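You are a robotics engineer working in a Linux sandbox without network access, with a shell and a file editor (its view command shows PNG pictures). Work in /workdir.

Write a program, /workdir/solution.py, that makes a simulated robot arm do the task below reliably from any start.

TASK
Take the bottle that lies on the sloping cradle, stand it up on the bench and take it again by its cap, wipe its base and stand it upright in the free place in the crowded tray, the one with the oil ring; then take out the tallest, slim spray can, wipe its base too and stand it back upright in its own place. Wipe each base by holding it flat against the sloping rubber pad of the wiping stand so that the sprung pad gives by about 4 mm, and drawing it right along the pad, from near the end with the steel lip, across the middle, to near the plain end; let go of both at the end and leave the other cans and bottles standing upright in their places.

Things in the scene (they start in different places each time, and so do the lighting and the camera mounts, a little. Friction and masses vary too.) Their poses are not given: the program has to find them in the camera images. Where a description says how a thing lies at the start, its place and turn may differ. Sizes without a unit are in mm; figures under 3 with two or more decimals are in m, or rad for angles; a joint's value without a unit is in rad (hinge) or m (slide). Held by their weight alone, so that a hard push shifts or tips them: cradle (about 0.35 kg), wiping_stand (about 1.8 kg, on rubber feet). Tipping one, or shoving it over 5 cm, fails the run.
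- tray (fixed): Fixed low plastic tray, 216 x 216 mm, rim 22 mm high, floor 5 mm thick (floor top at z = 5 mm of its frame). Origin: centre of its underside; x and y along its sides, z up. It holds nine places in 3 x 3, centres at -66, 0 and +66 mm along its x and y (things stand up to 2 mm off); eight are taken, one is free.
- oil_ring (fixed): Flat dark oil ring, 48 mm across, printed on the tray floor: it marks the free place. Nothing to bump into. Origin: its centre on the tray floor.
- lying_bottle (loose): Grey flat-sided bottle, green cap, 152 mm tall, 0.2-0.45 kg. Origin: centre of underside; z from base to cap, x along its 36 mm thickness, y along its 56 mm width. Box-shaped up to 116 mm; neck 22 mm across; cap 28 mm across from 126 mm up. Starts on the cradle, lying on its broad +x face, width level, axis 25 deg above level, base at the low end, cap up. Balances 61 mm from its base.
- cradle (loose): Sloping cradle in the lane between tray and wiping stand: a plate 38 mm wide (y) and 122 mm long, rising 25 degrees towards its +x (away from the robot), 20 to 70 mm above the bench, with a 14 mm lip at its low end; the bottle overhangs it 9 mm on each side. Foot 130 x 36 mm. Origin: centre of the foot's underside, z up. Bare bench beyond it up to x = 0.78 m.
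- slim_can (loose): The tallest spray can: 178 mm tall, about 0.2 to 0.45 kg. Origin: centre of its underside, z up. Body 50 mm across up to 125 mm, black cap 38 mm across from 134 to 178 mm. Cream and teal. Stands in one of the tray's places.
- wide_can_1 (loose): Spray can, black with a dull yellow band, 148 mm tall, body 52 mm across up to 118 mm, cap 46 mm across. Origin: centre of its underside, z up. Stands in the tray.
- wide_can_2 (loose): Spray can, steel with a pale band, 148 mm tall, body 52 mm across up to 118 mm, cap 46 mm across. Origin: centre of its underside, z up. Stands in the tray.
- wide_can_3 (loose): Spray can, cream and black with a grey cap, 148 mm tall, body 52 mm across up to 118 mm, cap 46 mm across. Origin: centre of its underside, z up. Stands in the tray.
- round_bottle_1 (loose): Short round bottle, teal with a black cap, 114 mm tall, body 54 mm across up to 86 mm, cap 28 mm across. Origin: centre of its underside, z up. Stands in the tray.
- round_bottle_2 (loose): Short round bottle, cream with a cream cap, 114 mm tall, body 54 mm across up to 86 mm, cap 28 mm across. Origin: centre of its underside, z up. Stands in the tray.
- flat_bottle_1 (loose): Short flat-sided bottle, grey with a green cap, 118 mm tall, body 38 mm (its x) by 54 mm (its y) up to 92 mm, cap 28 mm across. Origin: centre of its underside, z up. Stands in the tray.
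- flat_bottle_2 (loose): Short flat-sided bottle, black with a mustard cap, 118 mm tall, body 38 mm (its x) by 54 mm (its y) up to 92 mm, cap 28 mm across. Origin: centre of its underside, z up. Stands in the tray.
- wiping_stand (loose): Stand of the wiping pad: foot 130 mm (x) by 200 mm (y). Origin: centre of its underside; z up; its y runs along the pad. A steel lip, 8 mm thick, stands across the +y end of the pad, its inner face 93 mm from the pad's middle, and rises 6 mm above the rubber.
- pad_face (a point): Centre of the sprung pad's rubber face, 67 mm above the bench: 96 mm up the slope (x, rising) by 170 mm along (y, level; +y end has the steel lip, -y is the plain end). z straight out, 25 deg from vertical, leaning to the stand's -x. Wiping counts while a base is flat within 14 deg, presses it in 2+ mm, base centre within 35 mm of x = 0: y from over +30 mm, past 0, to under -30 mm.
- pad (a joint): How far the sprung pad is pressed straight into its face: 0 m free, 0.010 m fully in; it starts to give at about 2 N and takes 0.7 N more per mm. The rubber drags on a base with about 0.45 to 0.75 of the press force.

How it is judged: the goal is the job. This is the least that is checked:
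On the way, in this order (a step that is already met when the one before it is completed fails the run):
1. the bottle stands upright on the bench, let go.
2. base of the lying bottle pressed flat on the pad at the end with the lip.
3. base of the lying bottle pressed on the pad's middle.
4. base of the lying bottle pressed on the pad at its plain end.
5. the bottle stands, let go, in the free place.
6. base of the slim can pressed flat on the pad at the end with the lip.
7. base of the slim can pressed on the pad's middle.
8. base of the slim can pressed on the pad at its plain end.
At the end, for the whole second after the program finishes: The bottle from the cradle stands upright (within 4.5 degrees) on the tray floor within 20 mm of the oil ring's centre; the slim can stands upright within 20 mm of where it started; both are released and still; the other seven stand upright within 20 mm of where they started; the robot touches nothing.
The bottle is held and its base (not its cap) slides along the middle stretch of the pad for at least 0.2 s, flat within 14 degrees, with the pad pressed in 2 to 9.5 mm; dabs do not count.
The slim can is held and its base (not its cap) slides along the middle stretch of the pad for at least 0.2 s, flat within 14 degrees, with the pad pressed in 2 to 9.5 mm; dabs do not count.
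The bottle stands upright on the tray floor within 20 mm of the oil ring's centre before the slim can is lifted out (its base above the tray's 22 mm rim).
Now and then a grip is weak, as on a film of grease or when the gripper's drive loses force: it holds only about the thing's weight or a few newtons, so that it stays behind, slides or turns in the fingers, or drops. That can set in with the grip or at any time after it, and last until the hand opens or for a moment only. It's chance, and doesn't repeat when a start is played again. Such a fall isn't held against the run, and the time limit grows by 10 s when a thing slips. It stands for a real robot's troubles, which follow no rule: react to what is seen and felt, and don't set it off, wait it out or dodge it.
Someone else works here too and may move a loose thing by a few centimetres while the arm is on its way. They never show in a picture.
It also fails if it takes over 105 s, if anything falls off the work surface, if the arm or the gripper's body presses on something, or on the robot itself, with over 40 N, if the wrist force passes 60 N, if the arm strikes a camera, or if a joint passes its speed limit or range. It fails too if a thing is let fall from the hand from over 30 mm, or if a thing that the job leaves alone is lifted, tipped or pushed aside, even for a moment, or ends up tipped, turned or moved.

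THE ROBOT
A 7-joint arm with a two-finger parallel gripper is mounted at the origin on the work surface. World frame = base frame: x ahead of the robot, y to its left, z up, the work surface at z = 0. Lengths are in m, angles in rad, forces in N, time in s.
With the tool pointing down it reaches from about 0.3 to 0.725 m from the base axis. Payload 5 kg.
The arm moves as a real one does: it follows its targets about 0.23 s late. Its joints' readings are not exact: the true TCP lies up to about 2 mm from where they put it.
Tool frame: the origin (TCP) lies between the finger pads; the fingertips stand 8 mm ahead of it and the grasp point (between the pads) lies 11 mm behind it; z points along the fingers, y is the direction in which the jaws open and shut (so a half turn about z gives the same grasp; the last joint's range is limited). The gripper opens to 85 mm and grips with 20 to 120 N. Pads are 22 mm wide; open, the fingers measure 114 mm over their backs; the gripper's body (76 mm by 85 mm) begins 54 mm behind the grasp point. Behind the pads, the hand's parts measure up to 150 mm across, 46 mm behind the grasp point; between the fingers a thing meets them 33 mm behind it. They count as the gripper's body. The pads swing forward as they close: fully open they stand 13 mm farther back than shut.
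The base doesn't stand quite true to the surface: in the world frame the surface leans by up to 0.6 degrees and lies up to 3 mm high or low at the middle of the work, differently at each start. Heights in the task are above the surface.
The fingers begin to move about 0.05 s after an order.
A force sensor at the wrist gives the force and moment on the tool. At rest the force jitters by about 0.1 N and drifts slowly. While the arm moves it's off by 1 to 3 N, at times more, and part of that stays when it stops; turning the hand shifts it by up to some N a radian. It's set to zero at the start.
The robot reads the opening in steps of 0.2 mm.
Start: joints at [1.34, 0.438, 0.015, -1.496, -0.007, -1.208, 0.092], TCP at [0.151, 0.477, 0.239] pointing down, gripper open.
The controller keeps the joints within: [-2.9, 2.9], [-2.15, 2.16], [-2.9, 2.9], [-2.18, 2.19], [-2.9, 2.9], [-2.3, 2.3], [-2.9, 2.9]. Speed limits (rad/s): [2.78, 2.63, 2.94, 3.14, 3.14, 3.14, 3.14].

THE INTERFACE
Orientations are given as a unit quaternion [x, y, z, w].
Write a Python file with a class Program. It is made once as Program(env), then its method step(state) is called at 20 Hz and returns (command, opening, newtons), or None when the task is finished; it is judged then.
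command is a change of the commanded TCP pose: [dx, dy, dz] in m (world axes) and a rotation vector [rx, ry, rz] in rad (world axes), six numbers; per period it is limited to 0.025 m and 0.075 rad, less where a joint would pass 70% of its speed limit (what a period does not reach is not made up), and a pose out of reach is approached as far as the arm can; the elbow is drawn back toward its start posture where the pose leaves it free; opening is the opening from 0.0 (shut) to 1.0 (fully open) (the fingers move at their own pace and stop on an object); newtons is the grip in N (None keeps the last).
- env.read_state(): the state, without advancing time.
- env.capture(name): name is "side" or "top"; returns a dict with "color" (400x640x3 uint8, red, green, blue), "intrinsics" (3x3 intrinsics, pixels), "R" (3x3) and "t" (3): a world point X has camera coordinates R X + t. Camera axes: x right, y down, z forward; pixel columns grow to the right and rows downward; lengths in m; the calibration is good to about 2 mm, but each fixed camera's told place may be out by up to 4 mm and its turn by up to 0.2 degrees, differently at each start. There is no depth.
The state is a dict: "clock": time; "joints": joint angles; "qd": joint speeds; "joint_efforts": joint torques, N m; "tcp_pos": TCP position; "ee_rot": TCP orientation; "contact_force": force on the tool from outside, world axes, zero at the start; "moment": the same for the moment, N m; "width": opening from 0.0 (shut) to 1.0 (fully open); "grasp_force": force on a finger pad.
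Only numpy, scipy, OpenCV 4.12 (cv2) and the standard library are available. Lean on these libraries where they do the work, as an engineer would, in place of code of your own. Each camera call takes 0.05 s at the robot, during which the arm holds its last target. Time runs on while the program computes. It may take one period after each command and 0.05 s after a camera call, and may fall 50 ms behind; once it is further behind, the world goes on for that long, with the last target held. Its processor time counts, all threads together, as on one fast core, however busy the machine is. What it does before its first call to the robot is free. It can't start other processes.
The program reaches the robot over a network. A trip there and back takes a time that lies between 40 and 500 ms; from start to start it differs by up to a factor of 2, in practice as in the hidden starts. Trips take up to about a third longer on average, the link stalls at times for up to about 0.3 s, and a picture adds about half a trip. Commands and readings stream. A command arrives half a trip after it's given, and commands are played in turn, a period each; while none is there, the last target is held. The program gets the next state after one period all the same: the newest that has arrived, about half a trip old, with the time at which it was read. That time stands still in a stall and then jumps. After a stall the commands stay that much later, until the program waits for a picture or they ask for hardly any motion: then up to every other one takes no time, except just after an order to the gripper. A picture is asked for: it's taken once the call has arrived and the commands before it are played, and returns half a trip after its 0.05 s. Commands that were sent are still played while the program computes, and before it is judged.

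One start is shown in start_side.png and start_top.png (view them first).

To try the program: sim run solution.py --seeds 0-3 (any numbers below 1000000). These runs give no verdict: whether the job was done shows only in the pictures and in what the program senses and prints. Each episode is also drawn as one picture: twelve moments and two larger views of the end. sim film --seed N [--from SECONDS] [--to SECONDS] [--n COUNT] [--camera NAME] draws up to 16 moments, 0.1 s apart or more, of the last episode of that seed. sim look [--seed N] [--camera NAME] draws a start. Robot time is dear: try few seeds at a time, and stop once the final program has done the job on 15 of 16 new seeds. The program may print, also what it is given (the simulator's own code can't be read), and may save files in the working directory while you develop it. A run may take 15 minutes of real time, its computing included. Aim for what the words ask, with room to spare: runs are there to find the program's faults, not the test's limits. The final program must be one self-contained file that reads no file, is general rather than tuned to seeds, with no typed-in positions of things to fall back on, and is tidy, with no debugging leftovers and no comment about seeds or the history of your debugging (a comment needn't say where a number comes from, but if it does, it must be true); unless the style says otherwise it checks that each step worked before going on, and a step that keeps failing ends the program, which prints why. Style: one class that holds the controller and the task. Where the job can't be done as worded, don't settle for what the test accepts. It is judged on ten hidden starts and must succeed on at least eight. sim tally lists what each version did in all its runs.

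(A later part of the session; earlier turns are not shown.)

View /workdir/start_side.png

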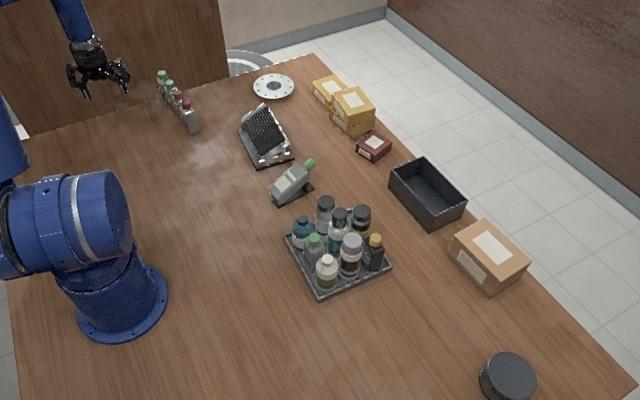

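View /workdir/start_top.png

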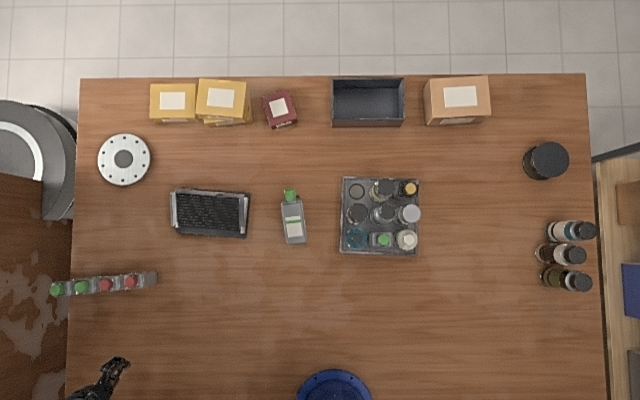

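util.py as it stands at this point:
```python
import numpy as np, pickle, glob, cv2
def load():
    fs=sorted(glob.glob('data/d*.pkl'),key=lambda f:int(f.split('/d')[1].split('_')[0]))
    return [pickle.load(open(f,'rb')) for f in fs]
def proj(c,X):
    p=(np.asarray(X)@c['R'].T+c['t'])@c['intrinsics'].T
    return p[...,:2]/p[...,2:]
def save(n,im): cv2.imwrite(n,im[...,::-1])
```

```bash
cd /workdir; cat > probe2.py <<'E'
import numpy as np, pickle
class Program:
    def __init__(s, env):
        s.env=env; s.log=[]; s.g=s.run(); s.pics=[]
    def mv(s,d,n,o=1.0):
        u=np.linspace(0,1,n+1); w=np.diff(u**3*(10-15*u+6*u*u))
        for k in w: yield (np.array(d)*k,o,40)
        for k in range(16): yield (np.zeros(6),o,40)
    def pic(s): s.pics.append((s.st,s.env.capture('top'),s.env.capture('side')))
    def run(s):
        yield from s.mv([.2,-.15,.1,0,0,0],30)
        yield from s.mv([.15,-.3,0,0,0,0],30); s.pic()
        yield from s.mv([0,0,0,0,.4,0],20,.4); s.pic()
        yield from s.mv([.15,0,0,0,-1.2,0],40,.4); s.pic()
        yield from s.mv([-.1,-.2,0,0,.8,0],30,.4); s.pic()
        yield from s.mv([0,0,0,0,0,1.0],30)
        yield from s.mv([0,0,0,0.4,0,0],20)
        yield from s.mv([0,0,-0.01,0,0,0],30)
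    def step(s, st):
        s.st=st
        c=next(s.g,None); s.log.append((st,c))
        if c is None: pickle.dump((s.log,s.pics),open('kin.pkl','wb'))
        return c
E
sim run probe2.py --seeds 0; cat > kin.py <<'E'
import numpy as np,pickle
from scipy.spatial.transform import Rotation as R
from scipy.optimize import least_squares
import itertools
log,pics=pickle.load(open('kin.pkl','rb'))
Q=np.array([s['joints'] for s,c in log]);P=np.array([s['tcp_pos'] for s,c in log]);E=R.from_quat([s['ee_rot'] for s,c in log])
def fk(Q,sg,off=None):
    r=R.identity(len(Q)); Rs=[r.as_matrix()]
    for i in range(7):
        ax=np.array([0,0,1.]) if i%2==0 else np.array([0,1.,0])
        r=r*R.from_rotvec(Q[:,i:i+1]*ax*sg[i]); Rs.append(r.as_matrix())
    return r,Rs
best=[]
for sg in itertools.product([1,-1],repeat=7):
    r,Rs=fk(Q,sg); d=r.inv()*E; best.append(((d*d[0].inv()).magnitude().max(),sg,d[0].as_rotvec()))
best.sort(key=lambda x:x[0]);print(best[:3])
r,Rs=fk(Q,best[0][1])
A=np.concatenate([Rs[i][:,:,[0,2]] for i in (1,2,3,4,5,7)],2).reshape(-1,12)
x=np.linalg.lstsq(A,P.ravel(),rcond=1e-5)[0];print(x.round(4),np.abs(A@x-P.ravel()).max())
np.set_printoptions(precision=3,suppress=True,linewidth=200)
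cp=P[0]+np.cumsum([c[0][:3] if c else np.zeros(3) for s,c in log],0)
for i in range(0,len(log),4):
    s=log[i][0];print(i,round(s['clock'],2),(cp[i]-P[i])*1000,s['contact_force'],s['moment'],round(s['width'],3),s['joints'].round(2))
E
python3 kin.py
```

```bash
cd /workdir; python3 -c "
from util import *
D=load()
def z(im,a,b,c,d,f): return cv2.resize(im[a:b,c:d],None,fx=f,fy=f,interpolation=cv2.INTER_CUBIC)
def av(d,c): return ((d[c]['color'].astype(float)+d[c+'2']['color'])/2).astype('u1')
a=z(av(D[8],'side'),190,360,290,460,6); b=z(av(D[7],'side'),190,360,290,460,6)
save('pics/z.png',np.hstack([a,b]))
import pickle
log,pics=pickle.load(open('kin.pkl','rb'))
save('pics/z2.png',np.vstack([np.hstack([p[1]['color'],p[2]['color']]) for p in pics]))
"
```

View /workdir/pics/z.png

View /workdir/pics/z2.png

```text
seed 0: ran (20.94 s)
  peaks (forces smoothed over 0.04 s; joint_speed as a share of its limit): {'wrist_N': 1.0, 'joint_speed': 0.52}
seed 0 drawn, picture: /workdir/pics/film_13_0.png
1 run
[(np.float64(8.051573770602845e-16), (1, 1, 1, -1, 1, -1, 1), array([-1.48059311e-16,  1.23623991e-16,  3.14112955e+00])), (np.float64(0.3495205330192054), (1, 1, 1, -1, -1, -1, 1), array([-1.79889011e-03, -1.96093715e-02,  3.13630132e+00])), (np.float64(0.8241244824702023), (1, 1, -1, -1, 1, -1, 1), array([1.50299993e-03, 1.98301263e-02, 3.11370969e+00]))]
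[ 0.0719  0.2148 -0.0709  0.1981  0.1169  0.1981 -0.1379  0.1242  0.071
  0.1242  0.0414  0.2674] 0.0449743547022155
0 0.0 [ 0.07  -0.053  0.035] [0. 0. 0.] [-0.002 -0.001 -0.003] 1.0 [ 1.34  0.44  0.02 -1.5  -0.01 -1.21  0.09]
4 0.15 [ 7.092 -5.324  3.553] [-0.018  0.074 -0.034] [-0.004 -0.012  0.003] 1.0 [ 1.34  0.44  0.02 -1.5  -0.01 -1.21  0.09]
8 0.35 [ 32.529 -24.446  16.309] [-0.286  0.556  0.24 ] [0.011 0.03  0.004] 1.0 [ 1.34  0.44  0.02 -1.5  -0.01 -1.21  0.09]
12 0.55 [ 65.505 -50.688  32.934] [-0.865  0.688 -1.18 ] [0.024 0.043 0.004] 1.0 [ 1.32  0.43  0.01 -1.5  -0.01 -1.22  0.06]
16 0.75 [ 84.506 -65.928  41.71 ] [-1.637 -0.195  0.599] [ 0.03   0.025 -0.008] 1.0 [ 1.26  0.4  -0.01 -1.5   0.   -1.25 -0.01]
20 0.95 [ 86.186 -63.466  44.519] [-0.893 -0.657 -0.997] [ 0.004  0.025 -0.008] 1.0 [ 1.17  0.37 -0.03 -1.49  0.01 -1.29 -0.13]
24 1.15 [ 64.008 -48.283  33.156] [ 0.544  0.071 -0.1  ] [-0.012 -0.009  0.003] 1.0 [ 1.06  0.35 -0.05 -1.44  0.01 -1.35 -0.25]
28 1.35 [ 31.521 -23.569  17.002] [-0.05   0.396 -1.076] [-0.018 -0.021  0.011] 1.0 [ 0.96  0.35 -0.06 -1.39  0.02 -1.41 -0.35]
32 1.55 [ 8.586 -5.524  3.985] [0.153 0.07  0.145] [-0.016 -0.016 -0.006] 1.0 [ 0.9   0.35 -0.06 -1.35  0.02 -1.44 -0.41]
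36 1.75 [ 1.003  0.42  -1.203] [ 0.261  0.345 -0.37 ] [-0.007 -0.002 -0.007] 1.0 [ 0.88  0.35 -0.06 -1.34  0.02 -1.46 -0.43]
40 1.95 [ 0.647  0.128 -1.602] [ 0.441  0.198 -0.246] [ 0.008 -0.004 -0.004] 1.0 [ 0.87  0.35 -0.05 -1.33  0.02 -1.46 -0.44]
44 2.15 [ 1.179 -1.446 -1.151] [-0.465  0.557 -0.569] [ 0.02   0.026 -0.001] 1.0 [ 0.87  0.35 -0.04 -1.33  0.02 -1.46 -0.44]
48 2.35 [ 1.099 -3.455 -1.143] [-0.175  0.051 -0.148] [-0.003  0.005 -0.006] 1.0 [ 0.86  0.35 -0.04 -1.33  0.01 -1.46 -0.44]
52 2.55 [ 12.224 -27.129  -1.026] [-0.285  0.132 -0.295] [ 0.009  0.013 -0.001] 1.0 [ 0.86  0.35 -0.03 -1.33  0.01 -1.46 -0.44]
56 2.75 [ 35.719 -73.259   1.109] [-0.159  1.108 -0.438] [ 0.03   0.018 -0.   ] 1.0 [ 0.85  0.35 -0.03 -1.34  0.01 -1.46 -0.45]
60 2.95 [  59.947 -116.978    2.959] [-0.191  1.142  0.226] [0.073 0.031 0.006] 1.0 [ 0.79  0.33 -0.04 -1.36  0.01 -1.46 -0.52]
64 3.15 [  67.177 -134.681    1.485] [-0.061  0.769 -0.432] [ 0.048  0.024 -0.004] 1.0 [ 0.69  0.32 -0.07 -1.38  0.02 -1.46 -0.65]
68 3.35 [  60.302 -117.437    0.208] [-0.863 -1.319  0.037] [-0.01   0.026  0.001] 1.0 [ 0.54  0.32 -0.1  -1.37  0.03 -1.46 -0.83]
72 3.55 [ 35.814 -74.783  -1.   ] [ 0.608 -1.126 -0.914] [-0.023 -0.013 -0.006] 1.0 [ 0.39  0.36 -0.11 -1.33  0.03 -1.46 -0.99]
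76 3.75 [ 14.393 -26.009  -0.063] [ 0.289 -0.44  -0.468] [-0.032 -0.016 -0.002] 1.0 [ 0.27  0.39 -0.11 -1.28  0.04 -1.47 -1.09]
80 3.95 [ 4.6   -2.355 -0.19 ] [-0.024 -0.246 -0.287] [-0.027  0.007  0.003] 1.0 [ 0.21  0.41 -0.1  -1.25  0.04 -1.48 -1.14]
84 4.15 [ 1.204 -2.814 -0.511] [-0.188  0.236 -0.025] [ 0.007  0.007 -0.004] 1.0 [ 0.2   0.41 -0.09 -1.24  0.04 -1.49 -1.15]
88 4.35 [ 0.257 -2.281 -0.044] [-0.156 -0.157 -0.287] [-0.001  0.005 -0.002] 1.0 [ 0.19  0.41 -0.08 -1.24  0.03 -1.49 -1.15]
92 4.55 [-0.918 -1.135  0.299] [-0.     0.323 -0.09 ] [0.004 0.002 0.005] 1.0 [ 0.18  0.41 -0.07 -1.24  0.03 -1.49 -1.15]
96 5.17 [-0.134 -0.286 -0.68 ] [-0.321 -0.256 -0.208] [0.001 0.003 0.004] 0.935 [ 0.17  0.41 -0.05 -1.25  0.02 -1.49 -1.14]
100 5.37 [ 2.762  0.014 -0.741] [-0.478  0.078 -0.473] [ 0.005  0.024 -0.   ] 0.604 [ 0.17  0.41 -0.05 -1.25  0.02 -1.5  -1.14]
104 5.57 [ 2.837 -0.126 -5.693] [-0.557 -0.265  0.284] [ 0.002 -0.038 -0.005] 0.4 [ 0.14  0.44 -0.02 -1.18  0.01 -1.58 -1.14]
108 5.77 [ 1.793 -0.515 -4.984] [ 0.027 -0.214 -0.17 ] [ 0.005 -0.117 -0.009] 0.4 [ 0.1   0.54  0.05 -1.03 -0.   -1.75 -1.12]
112 5.97 [-0.135 -0.993 -2.771] [ 0.382 -0.072  0.377] [-0.003 -0.21  -0.007] 0.4 [ 0.06  0.65  0.12 -0.87 -0.02 -1.93 -1.1 ]
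116 6.17 [-0.544 -0.949 -0.579] [-0.457  0.079 -0.343] [ 0.012 -0.268  0.002] 0.4 [ 0.05  0.71  0.17 -0.78 -0.04 -2.03 -1.09]
120 6.37 [ 0.366 -0.169 -1.928] [-0.425  0.008 -0.435] [ 0.004 -0.265  0.   ] 0.4 [ 0.04  0.73  0.19 -0.75 -0.05 -2.06 -1.08]
124 6.57 [ 0.247 -0.369 -1.764] [-0.578 -0.158 -0.618] [ 0.007 -0.258  0.001] 0.4 [ 0.03  0.73  0.2  -0.75 -0.06 -2.06 -1.07]
128 6.77 [-0.345 -0.375 -1.041] [-0.445  0.073 -0.517] [-0.002 -0.264  0.001] 0.4 [ 0.03  0.73  0.21 -0.75 -0.06 -2.07 -1.07]
132 7.38 [ 2.113 -0.267  0.435] [-0.042  0.159 -0.498] [-0.005 -0.276 -0.002] 0.4 [ 0.02  0.73  0.22 -0.75 -0.07 -2.07 -1.07]
136 7.58 [12.598 -0.071  1.205] [ 0.093  0.357 -0.806] [ 0.006 -0.288 -0.004] 0.4 [ 0.02  0.73  0.22 -0.76 -0.07 -2.07 -1.06]
140 7.78 [25.517 -1.749  1.55 ] [-0.436  0.224 -0.491] [ 0.    -0.263  0.004] 0.4 [ 0.02  0.71  0.22 -0.78 -0.07 -2.02 -1.06]
144 7.97 [38.23  -0.451  1.637] [-0.873 -0.04  -0.507] [ 0.006 -0.186 -0.004] 0.4 [ 0.02  0.66  0.21 -0.86 -0.07 -1.92 -1.07]
148 8.18 [47.123  1.499  2.248] [-0.859  0.585 -0.028] [-0.002 -0.086 -0.005] 0.4 [ 0.04  0.57  0.16 -0.98 -0.07 -1.73 -1.09]
152 8.38 [48.906  0.909  2.102] [-0.501 -0.795  0.055] [0.008 0.06  0.002] 0.4 [ 0.07  0.46  0.1  -1.16 -0.06 -1.46 -1.1 ]
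156 8.57 [43.432 -0.579  1.89 ] [ 0.114 -0.385 -0.421] [-0.009  0.184  0.001] 0.4 [ 0.12  0.37  0.03 -1.35 -0.06 -1.15 -1.1 ]
160 8.78 [31.894 -0.281  1.398] [ 1.422 -0.064  0.519] [ 0.009  0.303 -0.001] 0.4 [ 0.18  0.3  -0.04 -1.54 -0.08 -0.83 -1.07]
164 8.97 [18.143  0.361  1.291] [-0.069 -0.733  1.377] [0.001 0.401 0.   ] 0.4 [ 0.25  0.28 -0.11 -1.68 -0.13 -0.56 -1.02]
168 9.18 [ 7.506  0.2   -2.508] [-0.079 -0.069  1.055] [0.004 0.437 0.   ] 0.4 [ 0.31  0.27 -0.18 -1.76 -0.16 -0.38 -0.97]
172 9.38 [ 2.594 -0.494 -4.619] [-0.008  0.151  1.026] [0.005 0.478 0.006] 0.4 [ 0.35  0.28 -0.22 -1.79 -0.18 -0.3  -0.95]
176 9.57 [ 0.056 -0.103 -2.48 ] [ 0.047 -0.012  0.861] [0.001 0.477 0.002] 0.4 [ 0.36  0.29 -0.24 -1.79 -0.18 -0.27 -0.95]
180 9.78 [ 0.031 -0.136 -0.601] [-0.125 -0.102  1.121] [-0.004  0.484  0.003] 0.4 [ 0.37  0.3  -0.25 -1.79 -0.17 -0.27 -0.95]
184 9.97 [ 0.86  -0.161  0.657] [-0.331 -0.047  1.214] [-0.     0.474  0.005] 0.4 [ 0.38  0.3  -0.25 -1.79 -0.16 -0.27 -0.96]
188 10.62 [-3.713 -7.504 -0.481] [-0.04   0.062  1.106] [0.004 0.481 0.001] 0.4 [ 0.38  0.31 -0.26 -1.79 -0.15 -0.27 -0.98]
192 10.82 [-16.505 -31.94   -0.856] [ 0.049 -0.159  1.316] [0.027 0.436 0.03 ] 0.4 [ 0.38  0.31 -0.26 -1.78 -0.14 -0.27 -0.99]
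196 11.03 [-30.891 -62.426   6.182] [0.362 0.127 0.857] [0.036 0.464 0.028] 0.4 [ 0.31  0.3  -0.21 -1.75 -0.1  -0.36 -1.06]
200 11.22 [-43.149 -84.126   4.804] [ 0.457  1.059 -0.291] [0.044 0.423 0.021] 0.4 [ 0.18  0.28 -0.13 -1.66 -0.02 -0.57 -1.18]
204 11.43 [-45.364 -83.181  -3.383] [ 0.232 -1.181 -1.003] [0.022 0.291 0.01 ] 0.4 [ 0.03  0.31 -0.06 -1.5   0.03 -0.85 -1.3 ]
208 11.62 [-36.137 -63.898  -2.374] [-0.304 -0.856  1.146] [-0.01   0.201 -0.014] 0.4 [-0.11  0.39 -0.01 -1.31  0.03 -1.15 -1.39]
212 11.82 [-21.106 -34.413  -1.038] [-0.6   -0.892  0.472] [-0.015  0.1   -0.007] 0.4 [-0.2   0.48  0.03 -1.14  0.01 -1.38 -1.43]
216 12.03 [ -8.29  -10.456   0.08 ] [ 0.086 -0.757 -0.315] [-0.031  0.039  0.003] 0.4 [-0.25  0.54  0.07 -1.02 -0.02 -1.53 -1.46]
220 12.22 [-2.355 -2.775 -0.309] [-0.134  0.097  0.105] [-0.008  0.003 -0.002] 0.4 [-0.27  0.56  0.09 -0.99 -0.04 -1.58 -1.46]
224 12.43 [-0.742 -1.788 -1.464] [-0.111  0.495 -0.135] [ 0.002  0.004 -0.005] 0.4 [-0.28  0.56  0.1  -0.98 -0.05 -1.59 -1.46]
228 12.62 [-0.354 -0.738 -0.993] [ 0.073  0.264 -0.006] [ 0.011 -0.    -0.006] 0.4 [-0.28  0.56  0.1  -0.98 -0.06 -1.6  -1.46]
232 13.23 [-1.251  0.008 -0.669] [ 0.139  0.233 -0.025] [ 0.004 -0.003  0.001] 0.4 [-0.29  0.56  0.12 -0.98 -0.06 -1.6  -1.46]
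236 13.43 [-0.489 -0.171  0.263] [-0.371  0.402  0.323] [ 0.009  0.005 -0.001] 0.641 [-0.29  0.56  0.12 -0.98 -0.06 -1.6  -1.46]
240 13.63 [-0.182 -0.259  1.645] [-0.364  0.067 -0.187] [0.003 0.002 0.004] 0.967 [-0.29  0.56  0.13 -0.99 -0.07 -1.6  -1.48]
244 13.83 [ 0.197 -0.289  1.88 ] [-1.335 -0.207  0.088] [0.005 0.025 0.005] 1.0 [-0.31  0.56  0.15 -1.   -0.08 -1.6  -1.57]
248 14.03 [ 0.608 -0.394  1.698] [-2.299  0.442  0.247] [0.005 0.064 0.001] 1.0 [-0.32  0.55  0.18 -1.01 -0.09 -1.6  -1.74]
252 14.22 [ 1.009 -0.566  1.705] [-3.027  0.248 -0.086] [0.001 0.111 0.007] 1.0 [-0.35  0.54  0.22 -1.02 -0.11 -1.6  -1.94]
256 14.43 [ 1.332 -0.673  1.602] [-4.689 -0.778 -0.269] [-0.033  0.147 -0.   ] 1.0 [-0.37  0.53  0.25 -1.03 -0.13 -1.6  -2.15]
260 14.63 [ 1.501 -0.712  1.504] [-5.252 -1.675 -0.191] [-0.046  0.173 -0.001] 1.0 [-0.38  0.53  0.28 -1.04 -0.14 -1.6  -2.31]
264 14.83 [ 1.561 -0.674  1.413] [-5.928 -1.657 -0.119] [-0.059  0.185  0.   ] 1.0 [-0.38  0.53  0.28 -1.04 -0.14 -1.6  -2.38]
268 15.03 [ 1.569 -0.676  0.789] [-5.856 -1.882 -0.043] [-0.054  0.201 -0.003] 1.0 [-0.38  0.53  0.28 -1.04 -0.14 -1.6  -2.4 ]
272 15.23 [1.721 1.242 0.466] [-5.67  -2.161 -0.065] [-0.084  0.197 -0.009] 1.0 [-0.38  0.53  0.28 -1.04 -0.14 -1.59 -2.41]
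276 15.43 [ 1.346  0.081 -0.344] [-5.757 -1.851 -0.125] [-0.062  0.193 -0.005] 1.0 [-0.37  0.53  0.27 -1.04 -0.13 -1.59 -2.41]
280 15.63 [ 0.183 -0.414 -1.913] [-5.624 -1.905 -0.193] [-0.064  0.198 -0.   ] 1.0 [-0.37  0.53  0.26 -1.04 -0.13 -1.59 -2.41]
284 15.83 [-1.805 -2.027 -3.517] [-5.717 -1.172  0.012] [-0.039  0.216 -0.007] 1.0 [-0.37  0.53  0.26 -1.03 -0.12 -1.59 -2.42]
288 16.03 [-0.454 -0.6   -2.62 ] [-5.553 -1.862  0.472] [-0.105  0.209  0.011] 1.0 [-0.4   0.55  0.26 -0.99 -0.07 -1.62 -2.44]
292 16.23 [-0.746  0.559 -0.954] [-5.724 -1.655  0.558] [-0.171  0.208  0.028] 1.0 [-0.48  0.58  0.3  -0.93  0.01 -1.69 -2.48]
296 16.4 [-1.032  2.046 -0.132] [-6.403 -2.256  1.424] [-0.252  0.207  0.052] 1.0 [-0.55  0.62  0.35 -0.87  0.08 -1.75 -2.51]
300 16.63 [-0.511  1.879  0.813] [-5.747 -1.918  1.497] [-0.303  0.219  0.061] 1.0 [-0.61  0.66  0.39 -0.82  0.13 -1.8  -2.52]
304 16.83 [-0.328 -0.511 -0.711] [-5.743 -1.785  1.585] [-0.308  0.203  0.072] 1.0 [-0.62  0.66  0.4  -0.81  0.14 -1.81 -2.52]
308 17.02 [-0.331 -0.964 -1.084] [-5.811 -2.111  1.744] [-0.316  0.213  0.082] 1.0 [-0.62  0.67  0.4  -0.81  0.14 -1.82 -2.52]
312 17.23 [-0.501 -0.8   -0.897] [-5.786 -2.217  1.837] [-0.315  0.21   0.076] 1.0 [-0.62  0.67  0.41 -0.81  0.14 -1.82 -2.52]
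316 17.43 [-0.822 -0.985 -1.424] [-5.803 -2.185  1.474] [-0.324  0.206  0.068] 1.0 [-0.62  0.67  0.41 -0.81  0.14 -1.82 -2.52]
320 17.63 [-1.007 -0.838 -2.752] [-5.849 -1.913  1.26 ] [-0.327  0.21   0.076] 1.0 [-0.63  0.67  0.41 -0.81  0.14 -1.82 -2.52]
324 17.83 [-0.603 -0.194 -4.456] [-5.906 -1.797  1.724] [-0.313  0.208  0.071] 1.0 [-0.63  0.67  0.42 -0.81  0.14 -1.82 -2.52]
328 18.03 [ 1.521 -0.784 -4.738] [-5.721 -1.961  1.992] [-0.309  0.199  0.065] 1.0 [-0.63  0.67  0.42 -0.82  0.14 -1.82 -2.52]
332 18.23 [ 0.655 -0.523 -4.444] [-5.996 -2.322  1.703] [-0.312  0.202  0.082] 1.0 [-0.63  0.67  0.42 -0.83  0.13 -1.81 -2.52]
336 18.43 [ 0.144 -0.525 -3.12 ] [-6.027 -2.006  2.018] [-0.322  0.198  0.068] 1.0 [-0.63  0.67  0.42 -0.83  0.13 -1.8  -2.52]
340 18.63 [-0.096 -0.596 -1.25 ] [-5.807 -1.843  1.606] [-0.309  0.205  0.078] 1.0 [-0.63  0.67  0.42 -0.84  0.13 -1.79 -2.52]
344 18.82 [-0.127 -0.477  0.06 ] [-5.797 -1.831  1.764] [-0.32   0.215  0.072] 1.0 [-0.63  0.67  0.42 -0.85  0.13 -1.79 -2.52]
348 19.03 [ 0.014 -0.029 -0.675] [-5.808 -1.999  1.701] [-0.313  0.2    0.07 ] 1.0 [-0.63  0.66  0.42 -0.85  0.13 -1.79 -2.52]
352 19.23 [ 0.023  0.021 -0.575] [-5.893 -1.68   1.951] [-0.312  0.206  0.064] 1.0 [-0.63  0.66  0.42 -0.85  0.13 -1.79 -2.52]
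356 19.43 [-0.227 -0.476 -0.497] [-5.863 -1.813  1.772] [-0.306  0.208  0.061] 1.0 [-0.63  0.66  0.42 -0.85  0.13 -1.79 -2.52]
```

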